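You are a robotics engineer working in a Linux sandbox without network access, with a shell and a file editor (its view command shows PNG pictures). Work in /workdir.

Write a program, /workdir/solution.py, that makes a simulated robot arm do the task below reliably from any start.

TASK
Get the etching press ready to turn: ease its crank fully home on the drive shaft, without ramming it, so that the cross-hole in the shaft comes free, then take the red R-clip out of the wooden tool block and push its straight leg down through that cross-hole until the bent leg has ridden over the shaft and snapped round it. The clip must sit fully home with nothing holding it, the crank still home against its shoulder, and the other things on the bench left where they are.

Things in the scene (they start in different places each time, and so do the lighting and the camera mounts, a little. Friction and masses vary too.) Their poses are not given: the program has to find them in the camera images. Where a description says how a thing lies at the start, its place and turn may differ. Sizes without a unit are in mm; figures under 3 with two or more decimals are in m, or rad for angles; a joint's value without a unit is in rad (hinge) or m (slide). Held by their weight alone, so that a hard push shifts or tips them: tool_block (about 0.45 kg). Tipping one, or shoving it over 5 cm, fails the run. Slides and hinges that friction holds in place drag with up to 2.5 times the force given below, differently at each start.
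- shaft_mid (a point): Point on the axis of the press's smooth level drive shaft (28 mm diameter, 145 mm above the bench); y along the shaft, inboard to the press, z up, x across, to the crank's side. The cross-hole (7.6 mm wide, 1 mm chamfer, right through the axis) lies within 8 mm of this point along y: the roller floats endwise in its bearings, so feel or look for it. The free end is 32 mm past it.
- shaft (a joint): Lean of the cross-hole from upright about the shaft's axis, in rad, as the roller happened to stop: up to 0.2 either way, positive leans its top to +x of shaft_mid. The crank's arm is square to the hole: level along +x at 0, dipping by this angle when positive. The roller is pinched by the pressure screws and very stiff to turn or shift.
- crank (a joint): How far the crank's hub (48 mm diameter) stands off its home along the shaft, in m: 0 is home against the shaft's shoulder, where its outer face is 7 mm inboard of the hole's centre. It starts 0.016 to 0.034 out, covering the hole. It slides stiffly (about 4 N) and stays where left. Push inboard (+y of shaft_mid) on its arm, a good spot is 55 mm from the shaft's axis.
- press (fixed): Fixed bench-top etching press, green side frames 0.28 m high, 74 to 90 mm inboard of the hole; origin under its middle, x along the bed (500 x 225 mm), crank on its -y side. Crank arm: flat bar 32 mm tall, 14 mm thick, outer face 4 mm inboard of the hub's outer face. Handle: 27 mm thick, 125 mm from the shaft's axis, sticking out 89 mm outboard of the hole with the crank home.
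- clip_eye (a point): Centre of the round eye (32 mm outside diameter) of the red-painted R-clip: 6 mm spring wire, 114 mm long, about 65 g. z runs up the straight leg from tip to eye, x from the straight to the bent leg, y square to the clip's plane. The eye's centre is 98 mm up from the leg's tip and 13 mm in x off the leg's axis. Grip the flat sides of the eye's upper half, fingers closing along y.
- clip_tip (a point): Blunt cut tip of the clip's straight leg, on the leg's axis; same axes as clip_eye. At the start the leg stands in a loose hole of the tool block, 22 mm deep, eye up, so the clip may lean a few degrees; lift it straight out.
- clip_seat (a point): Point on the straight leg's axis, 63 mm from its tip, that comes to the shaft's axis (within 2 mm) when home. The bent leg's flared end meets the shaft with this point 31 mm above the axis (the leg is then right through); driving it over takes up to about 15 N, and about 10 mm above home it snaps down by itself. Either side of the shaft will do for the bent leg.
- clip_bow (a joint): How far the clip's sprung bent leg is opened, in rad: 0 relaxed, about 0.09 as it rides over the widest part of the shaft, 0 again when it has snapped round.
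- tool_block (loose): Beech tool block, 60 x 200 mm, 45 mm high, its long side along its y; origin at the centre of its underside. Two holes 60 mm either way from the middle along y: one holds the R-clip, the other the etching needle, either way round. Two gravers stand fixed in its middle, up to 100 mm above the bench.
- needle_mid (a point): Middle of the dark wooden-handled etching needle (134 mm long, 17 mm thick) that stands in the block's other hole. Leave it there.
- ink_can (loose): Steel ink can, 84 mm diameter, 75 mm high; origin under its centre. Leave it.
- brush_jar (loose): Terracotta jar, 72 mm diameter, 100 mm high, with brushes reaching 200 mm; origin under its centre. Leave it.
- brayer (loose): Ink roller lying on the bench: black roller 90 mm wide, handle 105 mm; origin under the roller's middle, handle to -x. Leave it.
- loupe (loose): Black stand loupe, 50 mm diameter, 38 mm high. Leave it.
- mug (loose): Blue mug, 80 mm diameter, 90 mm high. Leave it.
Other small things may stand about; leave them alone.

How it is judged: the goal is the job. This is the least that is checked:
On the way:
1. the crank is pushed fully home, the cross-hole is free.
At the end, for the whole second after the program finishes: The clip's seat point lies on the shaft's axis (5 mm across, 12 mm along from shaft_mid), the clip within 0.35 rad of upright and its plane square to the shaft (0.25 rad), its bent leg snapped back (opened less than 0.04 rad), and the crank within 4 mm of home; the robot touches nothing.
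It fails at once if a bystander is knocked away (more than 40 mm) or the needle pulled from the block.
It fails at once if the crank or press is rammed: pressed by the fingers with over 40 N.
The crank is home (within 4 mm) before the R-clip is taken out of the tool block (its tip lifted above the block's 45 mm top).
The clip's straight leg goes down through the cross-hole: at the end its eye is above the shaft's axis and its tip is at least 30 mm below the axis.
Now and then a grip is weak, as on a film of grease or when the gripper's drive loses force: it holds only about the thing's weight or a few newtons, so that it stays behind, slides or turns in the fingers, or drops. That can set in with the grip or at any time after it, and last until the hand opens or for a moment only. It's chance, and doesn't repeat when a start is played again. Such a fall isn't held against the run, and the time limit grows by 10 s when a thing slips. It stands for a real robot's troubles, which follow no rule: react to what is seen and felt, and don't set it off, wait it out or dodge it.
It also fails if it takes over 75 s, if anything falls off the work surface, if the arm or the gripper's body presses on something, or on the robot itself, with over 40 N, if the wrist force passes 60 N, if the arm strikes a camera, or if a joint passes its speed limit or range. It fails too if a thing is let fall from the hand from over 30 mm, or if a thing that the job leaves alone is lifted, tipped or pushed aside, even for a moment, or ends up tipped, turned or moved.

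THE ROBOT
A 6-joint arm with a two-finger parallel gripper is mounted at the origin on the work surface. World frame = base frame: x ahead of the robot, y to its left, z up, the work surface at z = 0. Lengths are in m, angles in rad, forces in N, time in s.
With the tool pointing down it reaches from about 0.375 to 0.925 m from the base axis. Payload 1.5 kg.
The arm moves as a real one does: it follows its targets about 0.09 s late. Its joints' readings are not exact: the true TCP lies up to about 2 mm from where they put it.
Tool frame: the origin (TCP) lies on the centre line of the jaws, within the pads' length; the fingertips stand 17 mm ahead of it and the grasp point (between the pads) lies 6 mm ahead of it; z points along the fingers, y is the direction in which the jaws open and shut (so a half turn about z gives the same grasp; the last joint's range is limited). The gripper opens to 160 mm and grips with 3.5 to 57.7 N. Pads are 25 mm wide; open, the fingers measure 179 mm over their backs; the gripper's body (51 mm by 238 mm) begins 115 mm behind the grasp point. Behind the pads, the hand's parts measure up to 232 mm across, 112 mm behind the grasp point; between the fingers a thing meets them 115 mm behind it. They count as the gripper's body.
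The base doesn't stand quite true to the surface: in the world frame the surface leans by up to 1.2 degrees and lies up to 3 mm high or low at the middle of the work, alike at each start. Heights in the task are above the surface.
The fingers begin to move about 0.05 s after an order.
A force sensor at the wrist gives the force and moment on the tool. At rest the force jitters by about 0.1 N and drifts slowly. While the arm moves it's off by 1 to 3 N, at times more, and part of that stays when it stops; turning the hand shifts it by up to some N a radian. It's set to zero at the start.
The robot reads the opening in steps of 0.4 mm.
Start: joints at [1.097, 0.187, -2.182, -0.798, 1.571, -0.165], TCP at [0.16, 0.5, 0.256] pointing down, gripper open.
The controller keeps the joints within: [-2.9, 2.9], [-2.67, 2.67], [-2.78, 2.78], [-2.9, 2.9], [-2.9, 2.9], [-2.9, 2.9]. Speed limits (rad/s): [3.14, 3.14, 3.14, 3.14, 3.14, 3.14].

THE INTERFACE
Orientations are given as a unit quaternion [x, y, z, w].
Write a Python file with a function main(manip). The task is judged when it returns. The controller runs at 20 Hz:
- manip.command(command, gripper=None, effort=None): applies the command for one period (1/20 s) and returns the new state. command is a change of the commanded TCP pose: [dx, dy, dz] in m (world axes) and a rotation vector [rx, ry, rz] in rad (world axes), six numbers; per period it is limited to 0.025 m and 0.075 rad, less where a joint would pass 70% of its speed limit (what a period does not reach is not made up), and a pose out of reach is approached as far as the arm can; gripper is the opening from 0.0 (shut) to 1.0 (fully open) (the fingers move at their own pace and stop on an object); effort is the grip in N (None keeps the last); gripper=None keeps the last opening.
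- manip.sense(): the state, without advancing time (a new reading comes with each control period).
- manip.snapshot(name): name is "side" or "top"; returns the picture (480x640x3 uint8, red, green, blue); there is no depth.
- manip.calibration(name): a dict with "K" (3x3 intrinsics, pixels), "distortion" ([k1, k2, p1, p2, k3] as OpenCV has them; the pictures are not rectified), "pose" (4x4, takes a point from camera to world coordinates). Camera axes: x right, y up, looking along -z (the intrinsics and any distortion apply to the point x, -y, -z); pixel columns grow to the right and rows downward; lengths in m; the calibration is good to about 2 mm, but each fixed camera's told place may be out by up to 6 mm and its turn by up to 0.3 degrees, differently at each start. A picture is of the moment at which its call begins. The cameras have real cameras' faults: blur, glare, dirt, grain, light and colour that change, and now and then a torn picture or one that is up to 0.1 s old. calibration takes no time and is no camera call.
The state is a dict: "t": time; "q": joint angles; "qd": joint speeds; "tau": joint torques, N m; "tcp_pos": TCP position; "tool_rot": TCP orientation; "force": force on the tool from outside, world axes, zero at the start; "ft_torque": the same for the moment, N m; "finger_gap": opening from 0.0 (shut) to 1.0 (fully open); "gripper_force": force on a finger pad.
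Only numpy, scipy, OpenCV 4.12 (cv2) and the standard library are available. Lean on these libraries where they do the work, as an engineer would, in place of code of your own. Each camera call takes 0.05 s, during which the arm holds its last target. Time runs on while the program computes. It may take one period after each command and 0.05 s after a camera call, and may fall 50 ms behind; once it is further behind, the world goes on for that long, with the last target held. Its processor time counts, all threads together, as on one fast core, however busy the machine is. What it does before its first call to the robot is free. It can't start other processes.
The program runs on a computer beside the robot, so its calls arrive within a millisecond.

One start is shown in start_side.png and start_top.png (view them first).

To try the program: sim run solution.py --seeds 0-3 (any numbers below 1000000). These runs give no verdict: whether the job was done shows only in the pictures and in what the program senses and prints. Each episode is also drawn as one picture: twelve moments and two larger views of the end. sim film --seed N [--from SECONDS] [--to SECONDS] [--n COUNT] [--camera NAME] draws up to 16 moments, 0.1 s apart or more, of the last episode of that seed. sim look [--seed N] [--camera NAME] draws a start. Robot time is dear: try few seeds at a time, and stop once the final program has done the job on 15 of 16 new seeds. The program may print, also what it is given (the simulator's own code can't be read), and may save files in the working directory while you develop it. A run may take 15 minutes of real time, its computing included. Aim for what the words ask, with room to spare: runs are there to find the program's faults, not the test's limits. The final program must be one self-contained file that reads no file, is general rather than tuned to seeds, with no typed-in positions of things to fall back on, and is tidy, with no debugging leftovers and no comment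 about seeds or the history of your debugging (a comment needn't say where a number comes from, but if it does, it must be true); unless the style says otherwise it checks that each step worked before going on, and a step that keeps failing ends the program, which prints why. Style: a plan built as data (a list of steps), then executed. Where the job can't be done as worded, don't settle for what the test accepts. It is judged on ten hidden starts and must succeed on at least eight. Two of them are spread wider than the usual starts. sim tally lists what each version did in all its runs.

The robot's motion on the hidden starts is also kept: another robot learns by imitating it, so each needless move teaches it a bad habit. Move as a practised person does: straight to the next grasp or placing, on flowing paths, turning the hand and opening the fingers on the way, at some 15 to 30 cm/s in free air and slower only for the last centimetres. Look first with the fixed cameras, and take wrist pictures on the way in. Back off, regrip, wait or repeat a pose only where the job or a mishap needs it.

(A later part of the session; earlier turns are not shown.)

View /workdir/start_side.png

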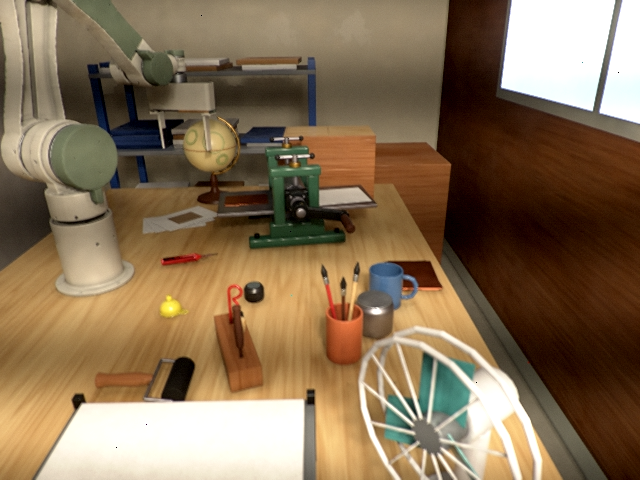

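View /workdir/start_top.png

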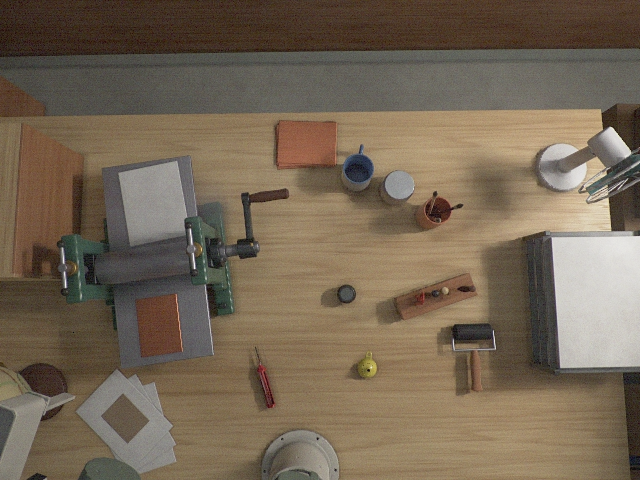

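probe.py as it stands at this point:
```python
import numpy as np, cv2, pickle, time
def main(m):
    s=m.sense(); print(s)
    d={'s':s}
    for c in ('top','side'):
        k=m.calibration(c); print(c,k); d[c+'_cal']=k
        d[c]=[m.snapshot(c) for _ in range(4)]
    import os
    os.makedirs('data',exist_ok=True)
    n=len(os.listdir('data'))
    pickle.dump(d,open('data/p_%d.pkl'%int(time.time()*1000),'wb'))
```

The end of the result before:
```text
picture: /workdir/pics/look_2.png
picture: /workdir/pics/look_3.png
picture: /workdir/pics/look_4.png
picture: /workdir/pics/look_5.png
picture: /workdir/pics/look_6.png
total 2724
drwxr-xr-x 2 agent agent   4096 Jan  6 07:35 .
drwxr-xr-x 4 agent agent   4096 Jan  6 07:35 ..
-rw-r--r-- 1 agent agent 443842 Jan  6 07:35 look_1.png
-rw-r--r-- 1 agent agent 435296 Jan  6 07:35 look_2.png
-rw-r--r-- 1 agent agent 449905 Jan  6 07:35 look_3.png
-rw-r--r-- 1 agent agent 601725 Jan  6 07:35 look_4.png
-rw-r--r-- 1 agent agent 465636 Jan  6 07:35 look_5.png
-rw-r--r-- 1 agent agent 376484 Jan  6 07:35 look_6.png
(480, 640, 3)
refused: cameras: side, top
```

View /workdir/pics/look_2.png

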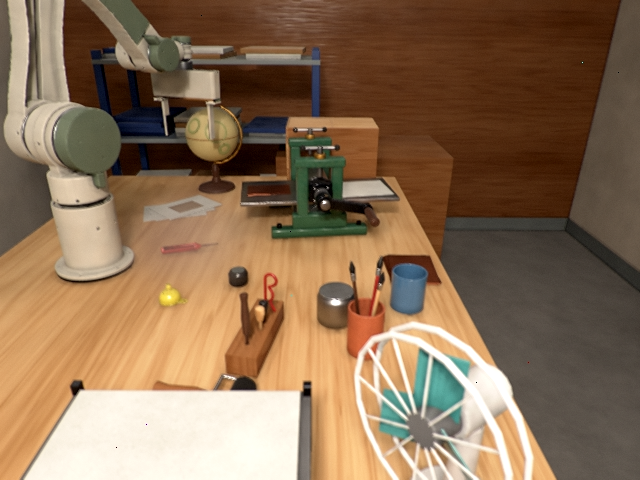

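```bash
cd /workdir; sed -i 's/print(s)/pass/; s/print(c,k);//' probe.py; for s in 1 2 3 4 5 6 7 8 9 10 11; do sim run probe.py --seeds $s-$s >/dev/null; done; i=0; for f in $(ls data/p_*|sort); do mv $f data/s$i.pkl; i=$((i+1)); done; ls data
cat > v1.py <<'E'
import pickle,cv2,numpy as np
for c in ('top','side'):
    ims=[]
    for i in range(12):
        d=pickle.load(open(f'data/s{i}.pkl','rb'))
        ims.append(d[c][0][...,::-1])
        print(c,i,d[c+'_cal']['pose'][:3,3].round(3),d['s']['tcp_pos'].round(4))
    cv2.imwrite(f'pics/all_{c}.png',np.vstack([np.hstack(ims[r*3:r*3+3]) for r in range(4)]))
E
python3 v1.py
```

View /workdir/pics/all_top.png

View /workdir/pics/all_side.png

```text
s0.pkl
s1.pkl
s10.pkl
s11.pkl
s2.pkl
s3.pkl
s4.pkl
s5.pkl
s6.pkl
s7.pkl
s8.pkl
s9.pkl
top 0 [ 0.417 -0.075  1.234] [0.1587 0.4983 0.2515]
top 1 [ 0.399 -0.065  1.255] [0.1587 0.4983 0.2515]
top 2 [ 0.411 -0.048  1.26 ] [0.1587 0.4983 0.2515]
top 3 [ 0.424 -0.064  1.262] [0.1587 0.4983 0.2514]
top 4 [ 0.4   -0.078  1.258] [0.1587 0.4983 0.2514]
top 5 [ 0.409 -0.053  1.246] [0.1587 0.4984 0.2515]
top 6 [ 0.437 -0.079  1.249] [0.1587 0.4983 0.2515]
top 7 [ 0.396 -0.074  1.239] [0.1587 0.4983 0.2515]
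top 8 [ 0.431 -0.056  1.251] [0.1587 0.4983 0.2514]
top 9 [ 0.41  -0.065  1.26 ] [0.1587 0.4983 0.2515]
top 10 [ 0.436 -0.074  1.266] [0.1587 0.4983 0.2514]
top 11 [ 0.406 -0.073  1.266] [0.1587 0.4983 0.2515]
side 0 [ 0.594 -1.134  0.558] [0.1587 0.4983 0.2515]
side 1 [ 0.593 -1.12   0.572] [0.1587 0.4983 0.2515]
side 2 [ 0.589 -1.115  0.594] [0.1587 0.4983 0.2515]
side 3 [ 0.573 -1.11   0.558] [0.1587 0.4983 0.2514]
side 4 [ 0.609 -1.147  0.587] [0.1587 0.4983 0.2514]
side 5 [ 0.576 -1.123  0.577] [0.1587 0.4984 0.2515]
side 6 [ 0.594 -1.133  0.571] [0.1587 0.4983 0.2515]
side 7 [ 0.575 -1.138  0.578] [0.1587 0.4983 0.2515]
side 8 [ 0.608 -1.132  0.597] [0.1587 0.4983 0.2514]
side 9 [ 0.607 -1.117  0.581] [0.1587 0.4983 0.2515]
side 10 [ 0.61  -1.115  0.597] [0.1587 0.4983 0.2514]
side 11 [ 0.6   -1.136  0.601] [0.1587 0.4983 0.2515]
```

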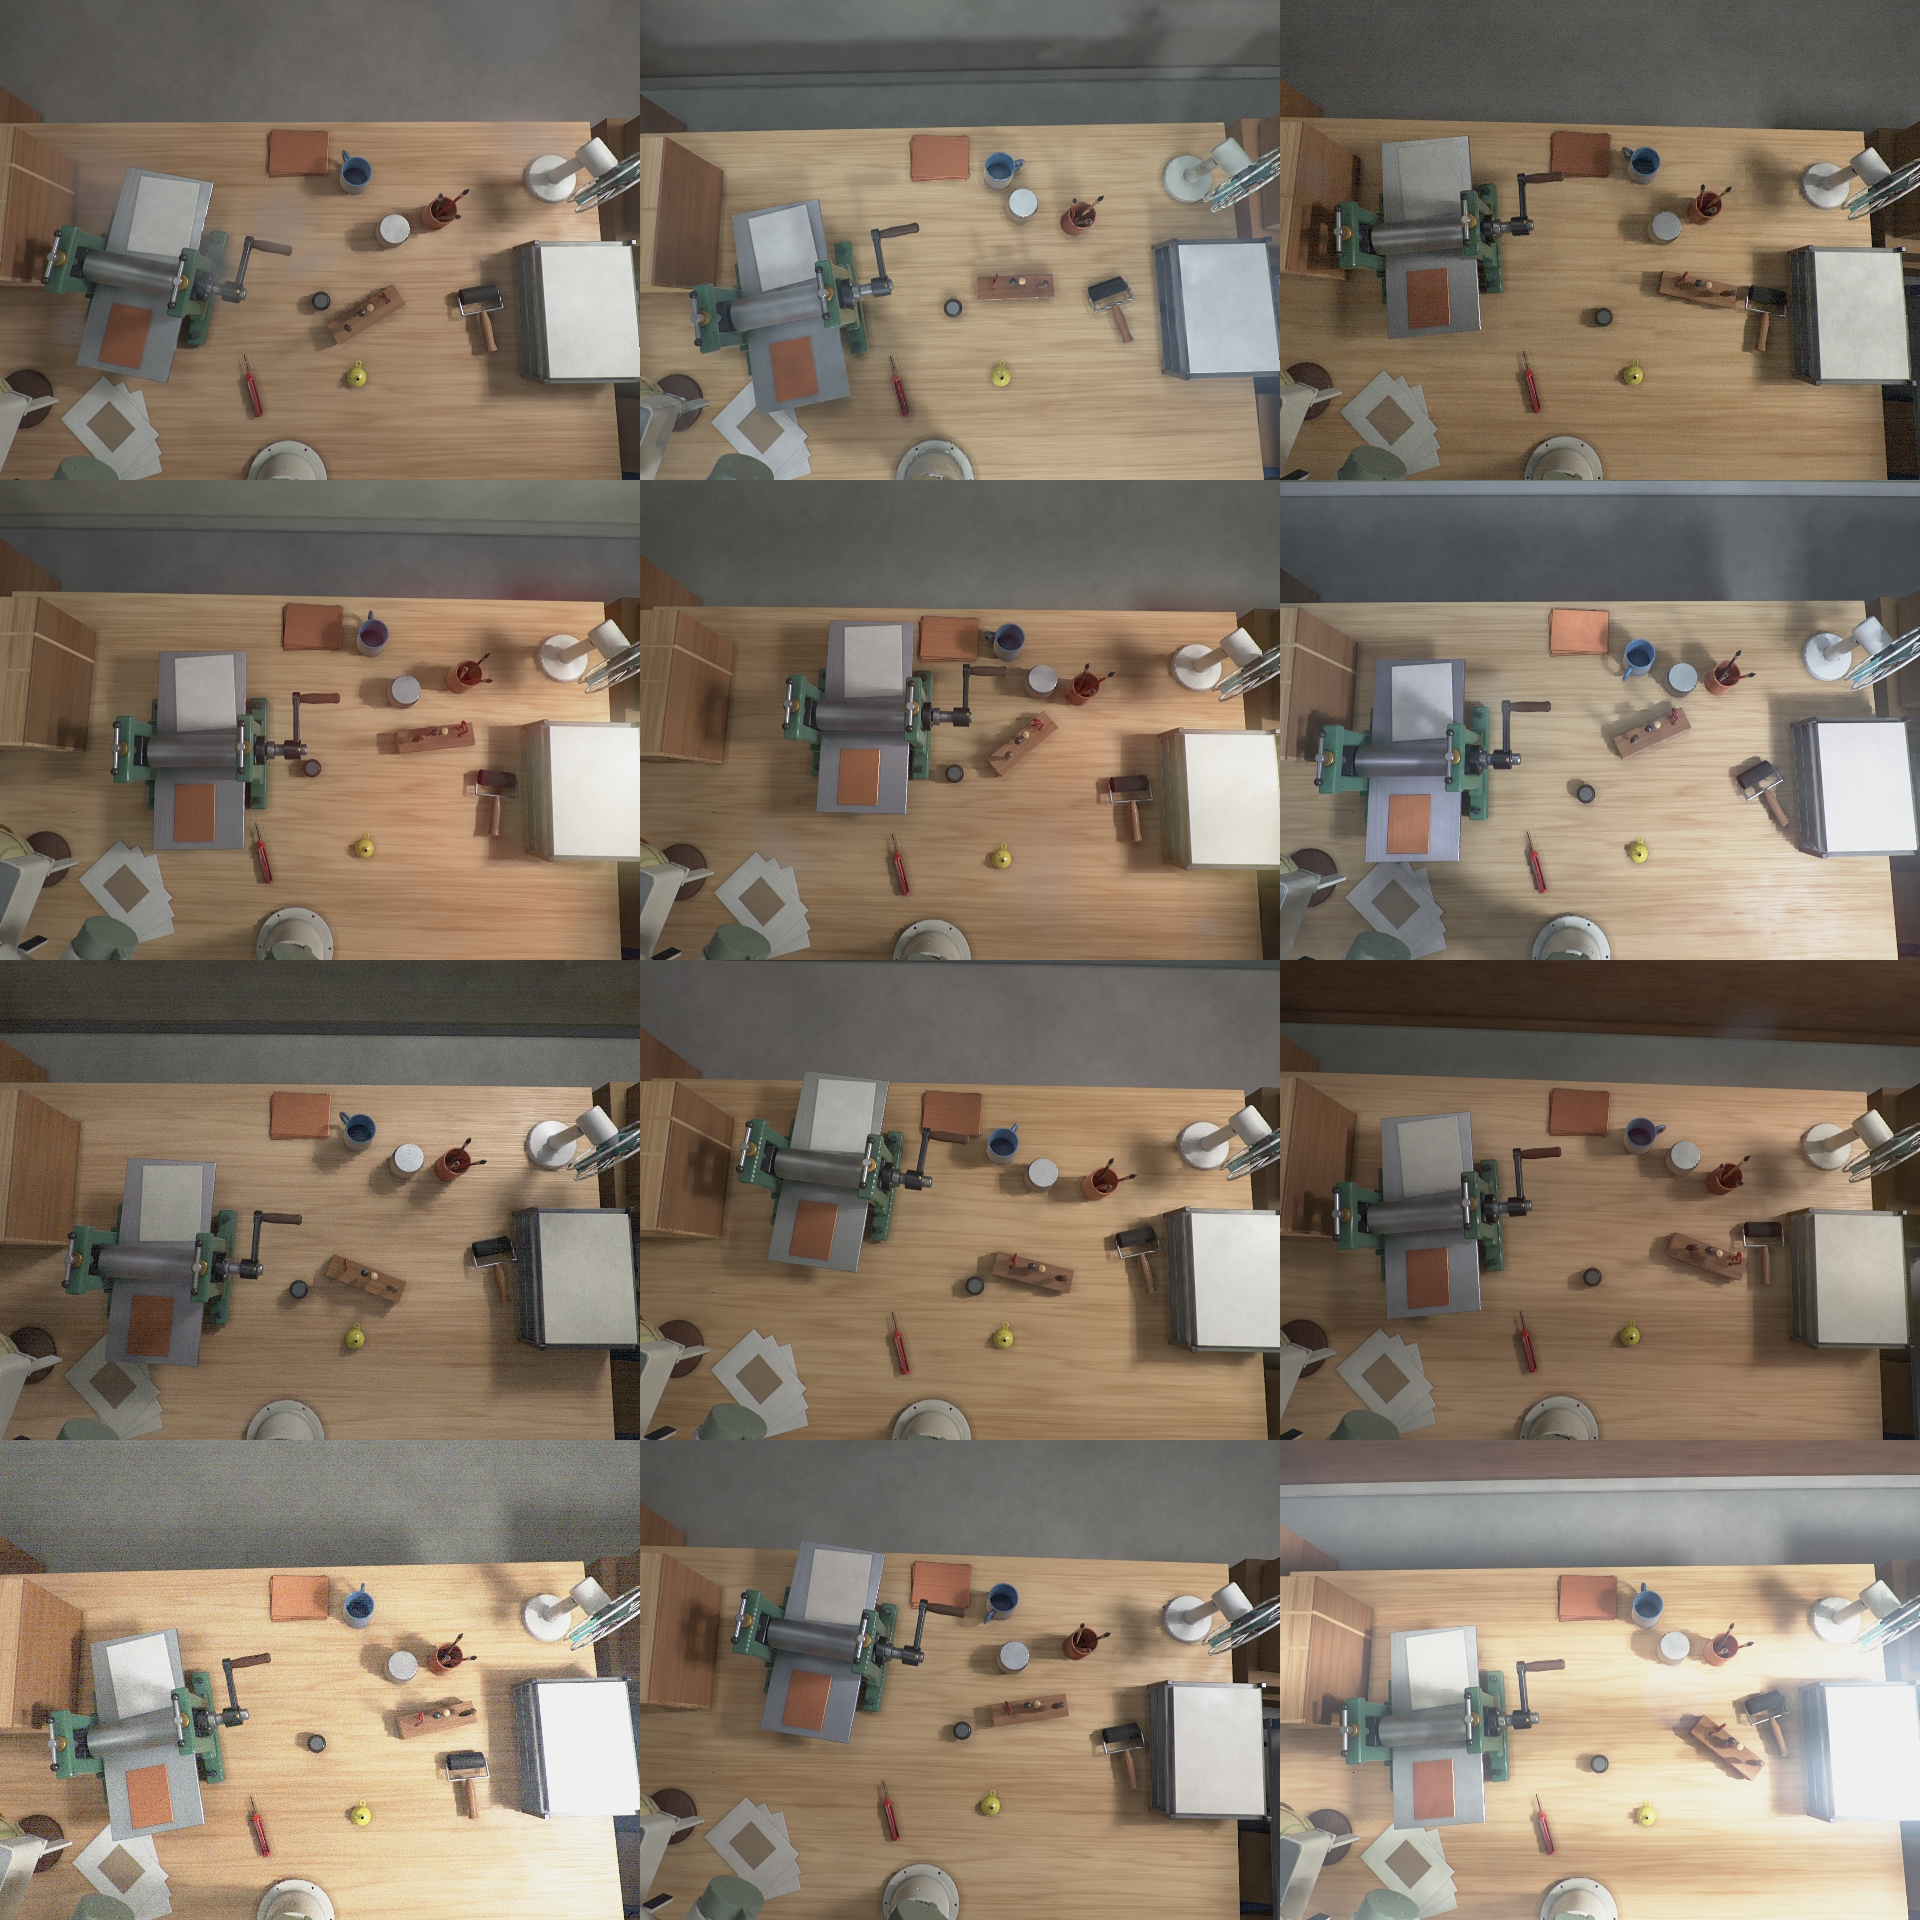

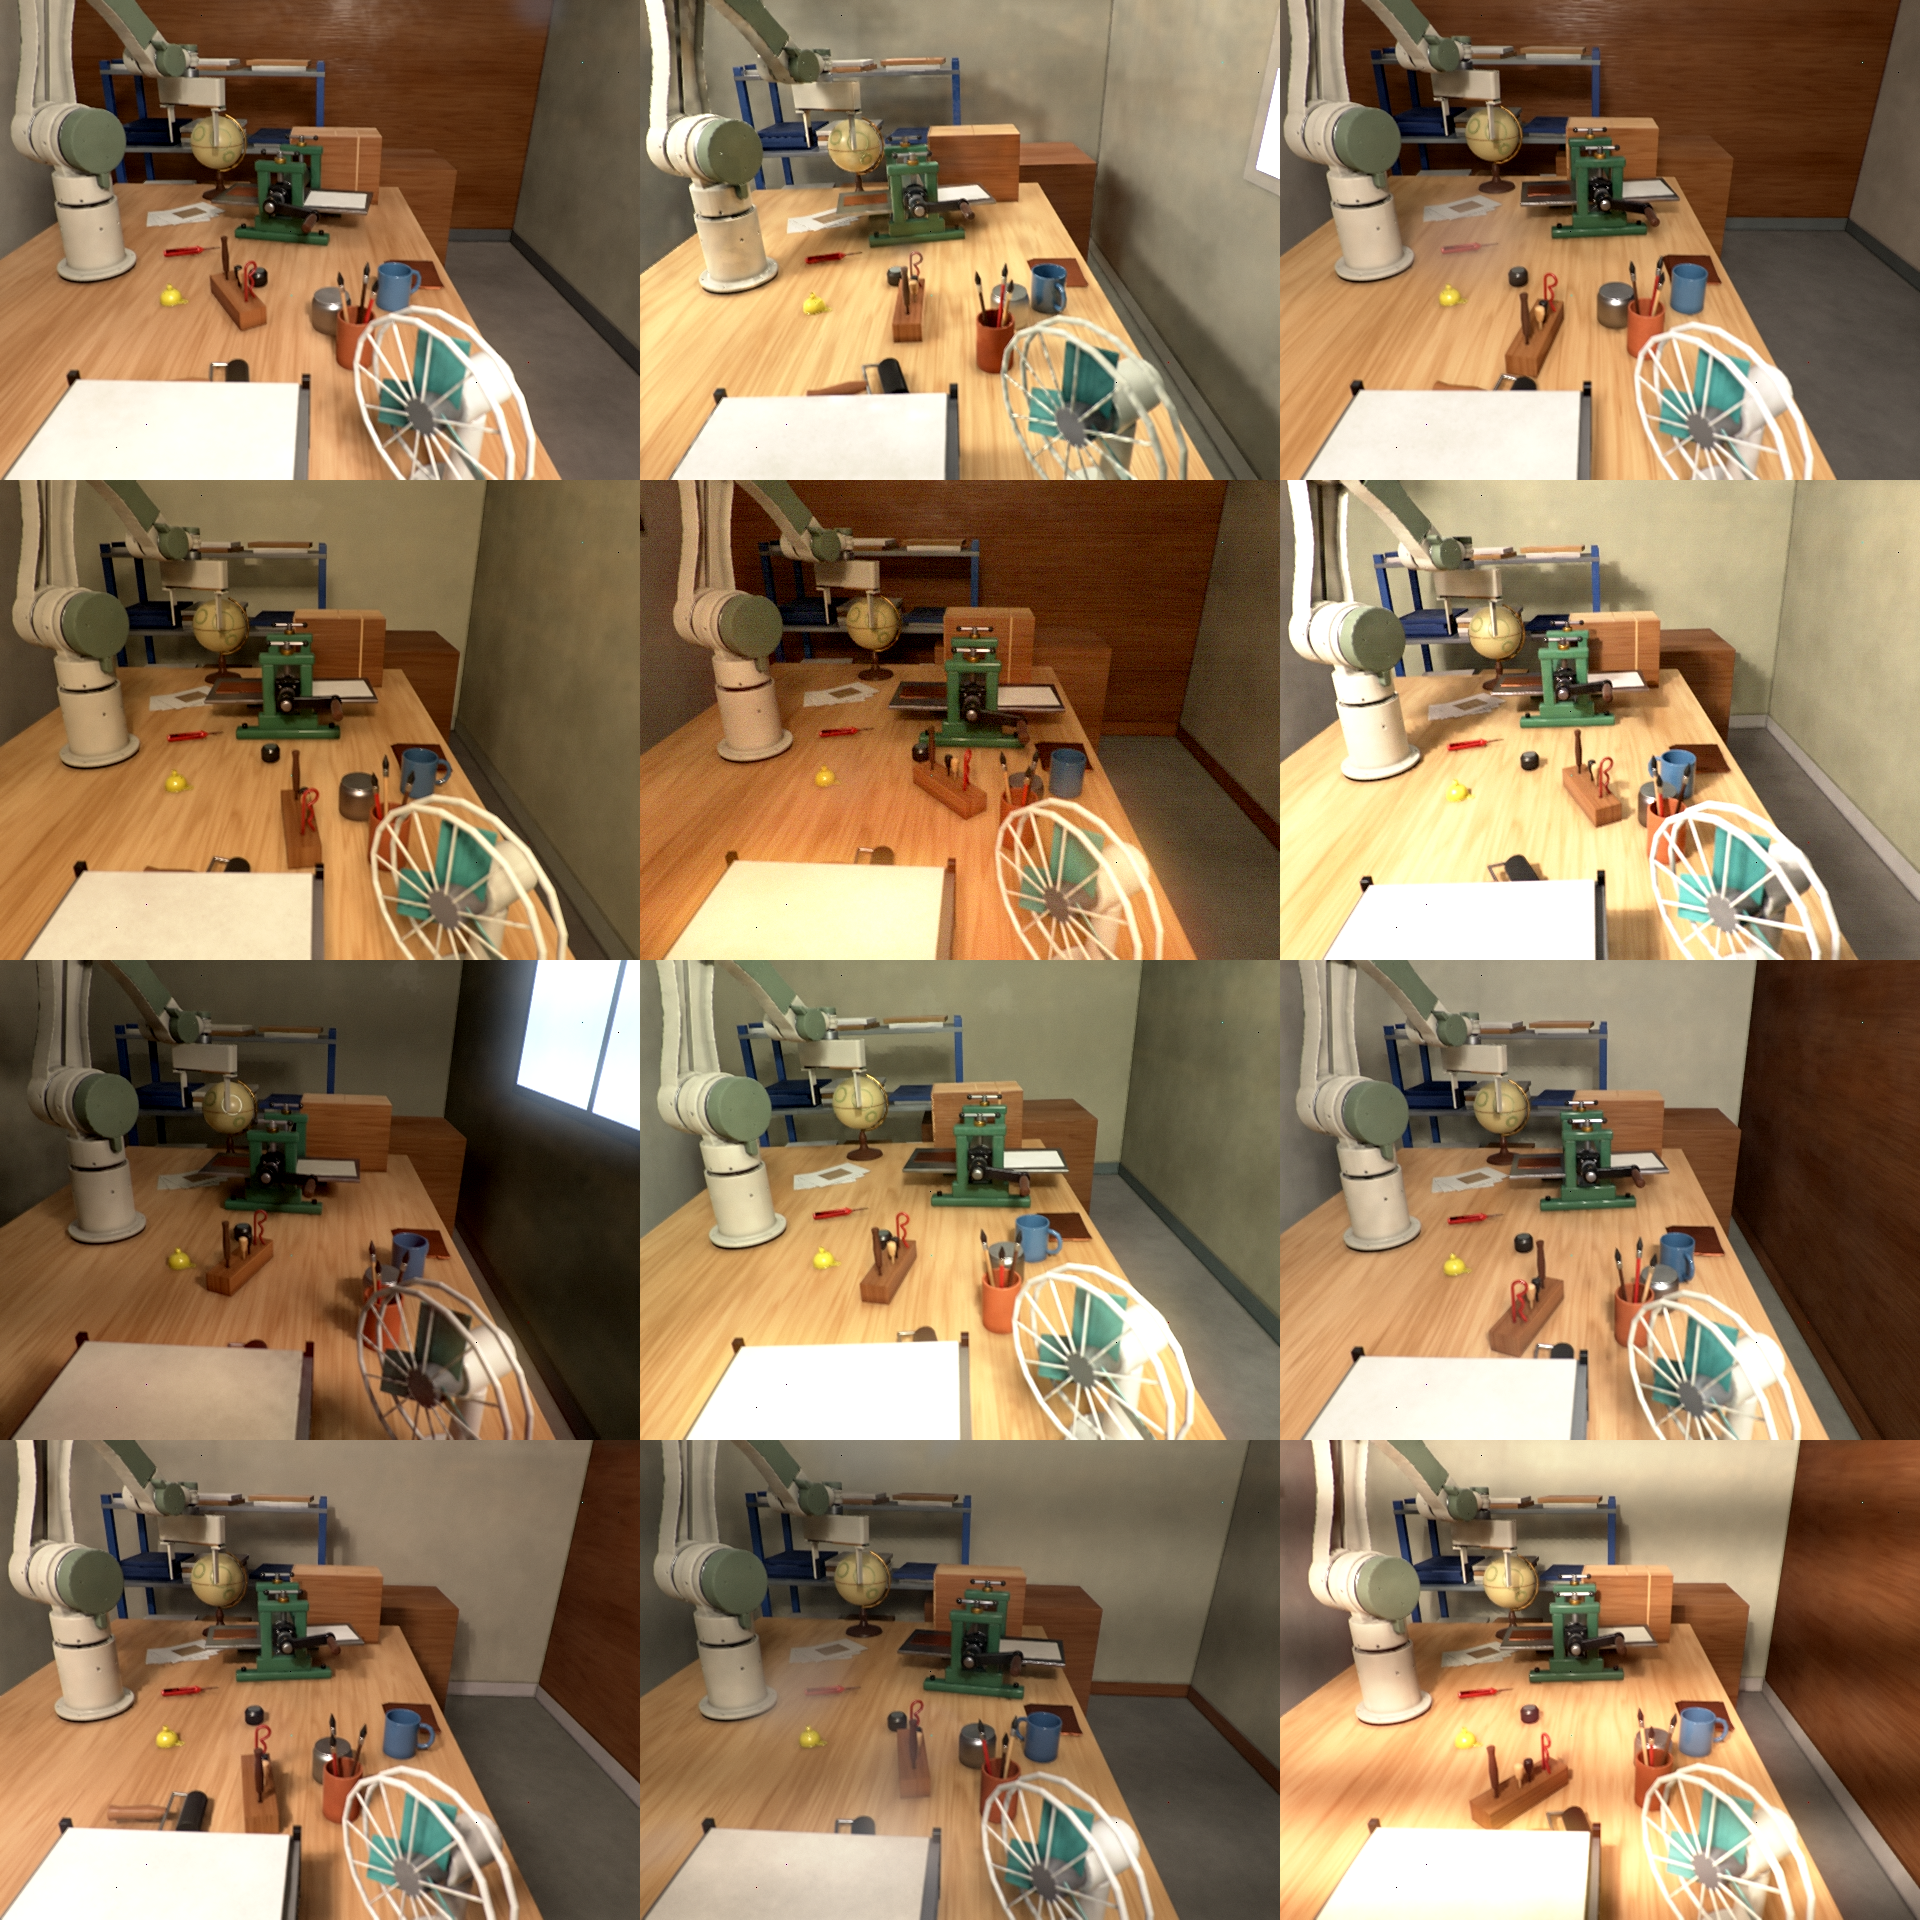

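```bash
cd /workdir; cat > v2.py <<'E'
import pickle,cv2,numpy as np
tp=[(235,290),(240,288),(240,228),(290,268),(320,236),(228,280),(250,308),(275,220),(240,248),(235,278),(270,216),(240,280)]
tb=[(365,315),(375,286),(418,290),(435,258),(383,264),(372,250),(366,319),(392,312),(423,297),(437,278),(390,269),(445,307)]
sp=[(275,208),(278,210),(324,206),(288,226),(332,235),(284,218),(270,218),(342,215),(308,215),(287,207),(340,217),(296,208)]
sb=[(238,285),(268,290),(255,320),(300,320),(308,295),(312,300),(240,290),(250,295),(248,330),(262,330),(274,300),(240,335)]
def crop(im,c,w,h,z):
    return cv2.resize(im[c[1]-h:c[1]+h,c[0]-w:c[0]+w],None,fx=z,fy=z,interpolation=cv2.INTER_CUBIC)
D=[pickle.load(open(f'data/s{i}.pkl','rb')) for i in range(12)]
for name,c,P,off in (('tp','top',tp,(-5,-12)),('tb','top',tb,(0,0)),('sp','side',sp,(15,-15)),('sb','side',sb,(0,0))):
    ims=[crop(np.mean(D[i][c],0).astype(np.uint8)[...,::-1],(P[i][0]+off[0],P[i][1]+off[1]),60,55,4) for i in range(12)]
    cv2.imwrite(f'pics/z_{name}.png',np.vstack([np.hstack(ims[r*4:r*4+4]) for r in range(3)]))
E
python3 v2.py
```

View /workdir/pics/z_tp.png

View /workdir/pics/z_tb.png

View /workdir/pics/z_sp.png

View /workdir/pics/z_sb.png

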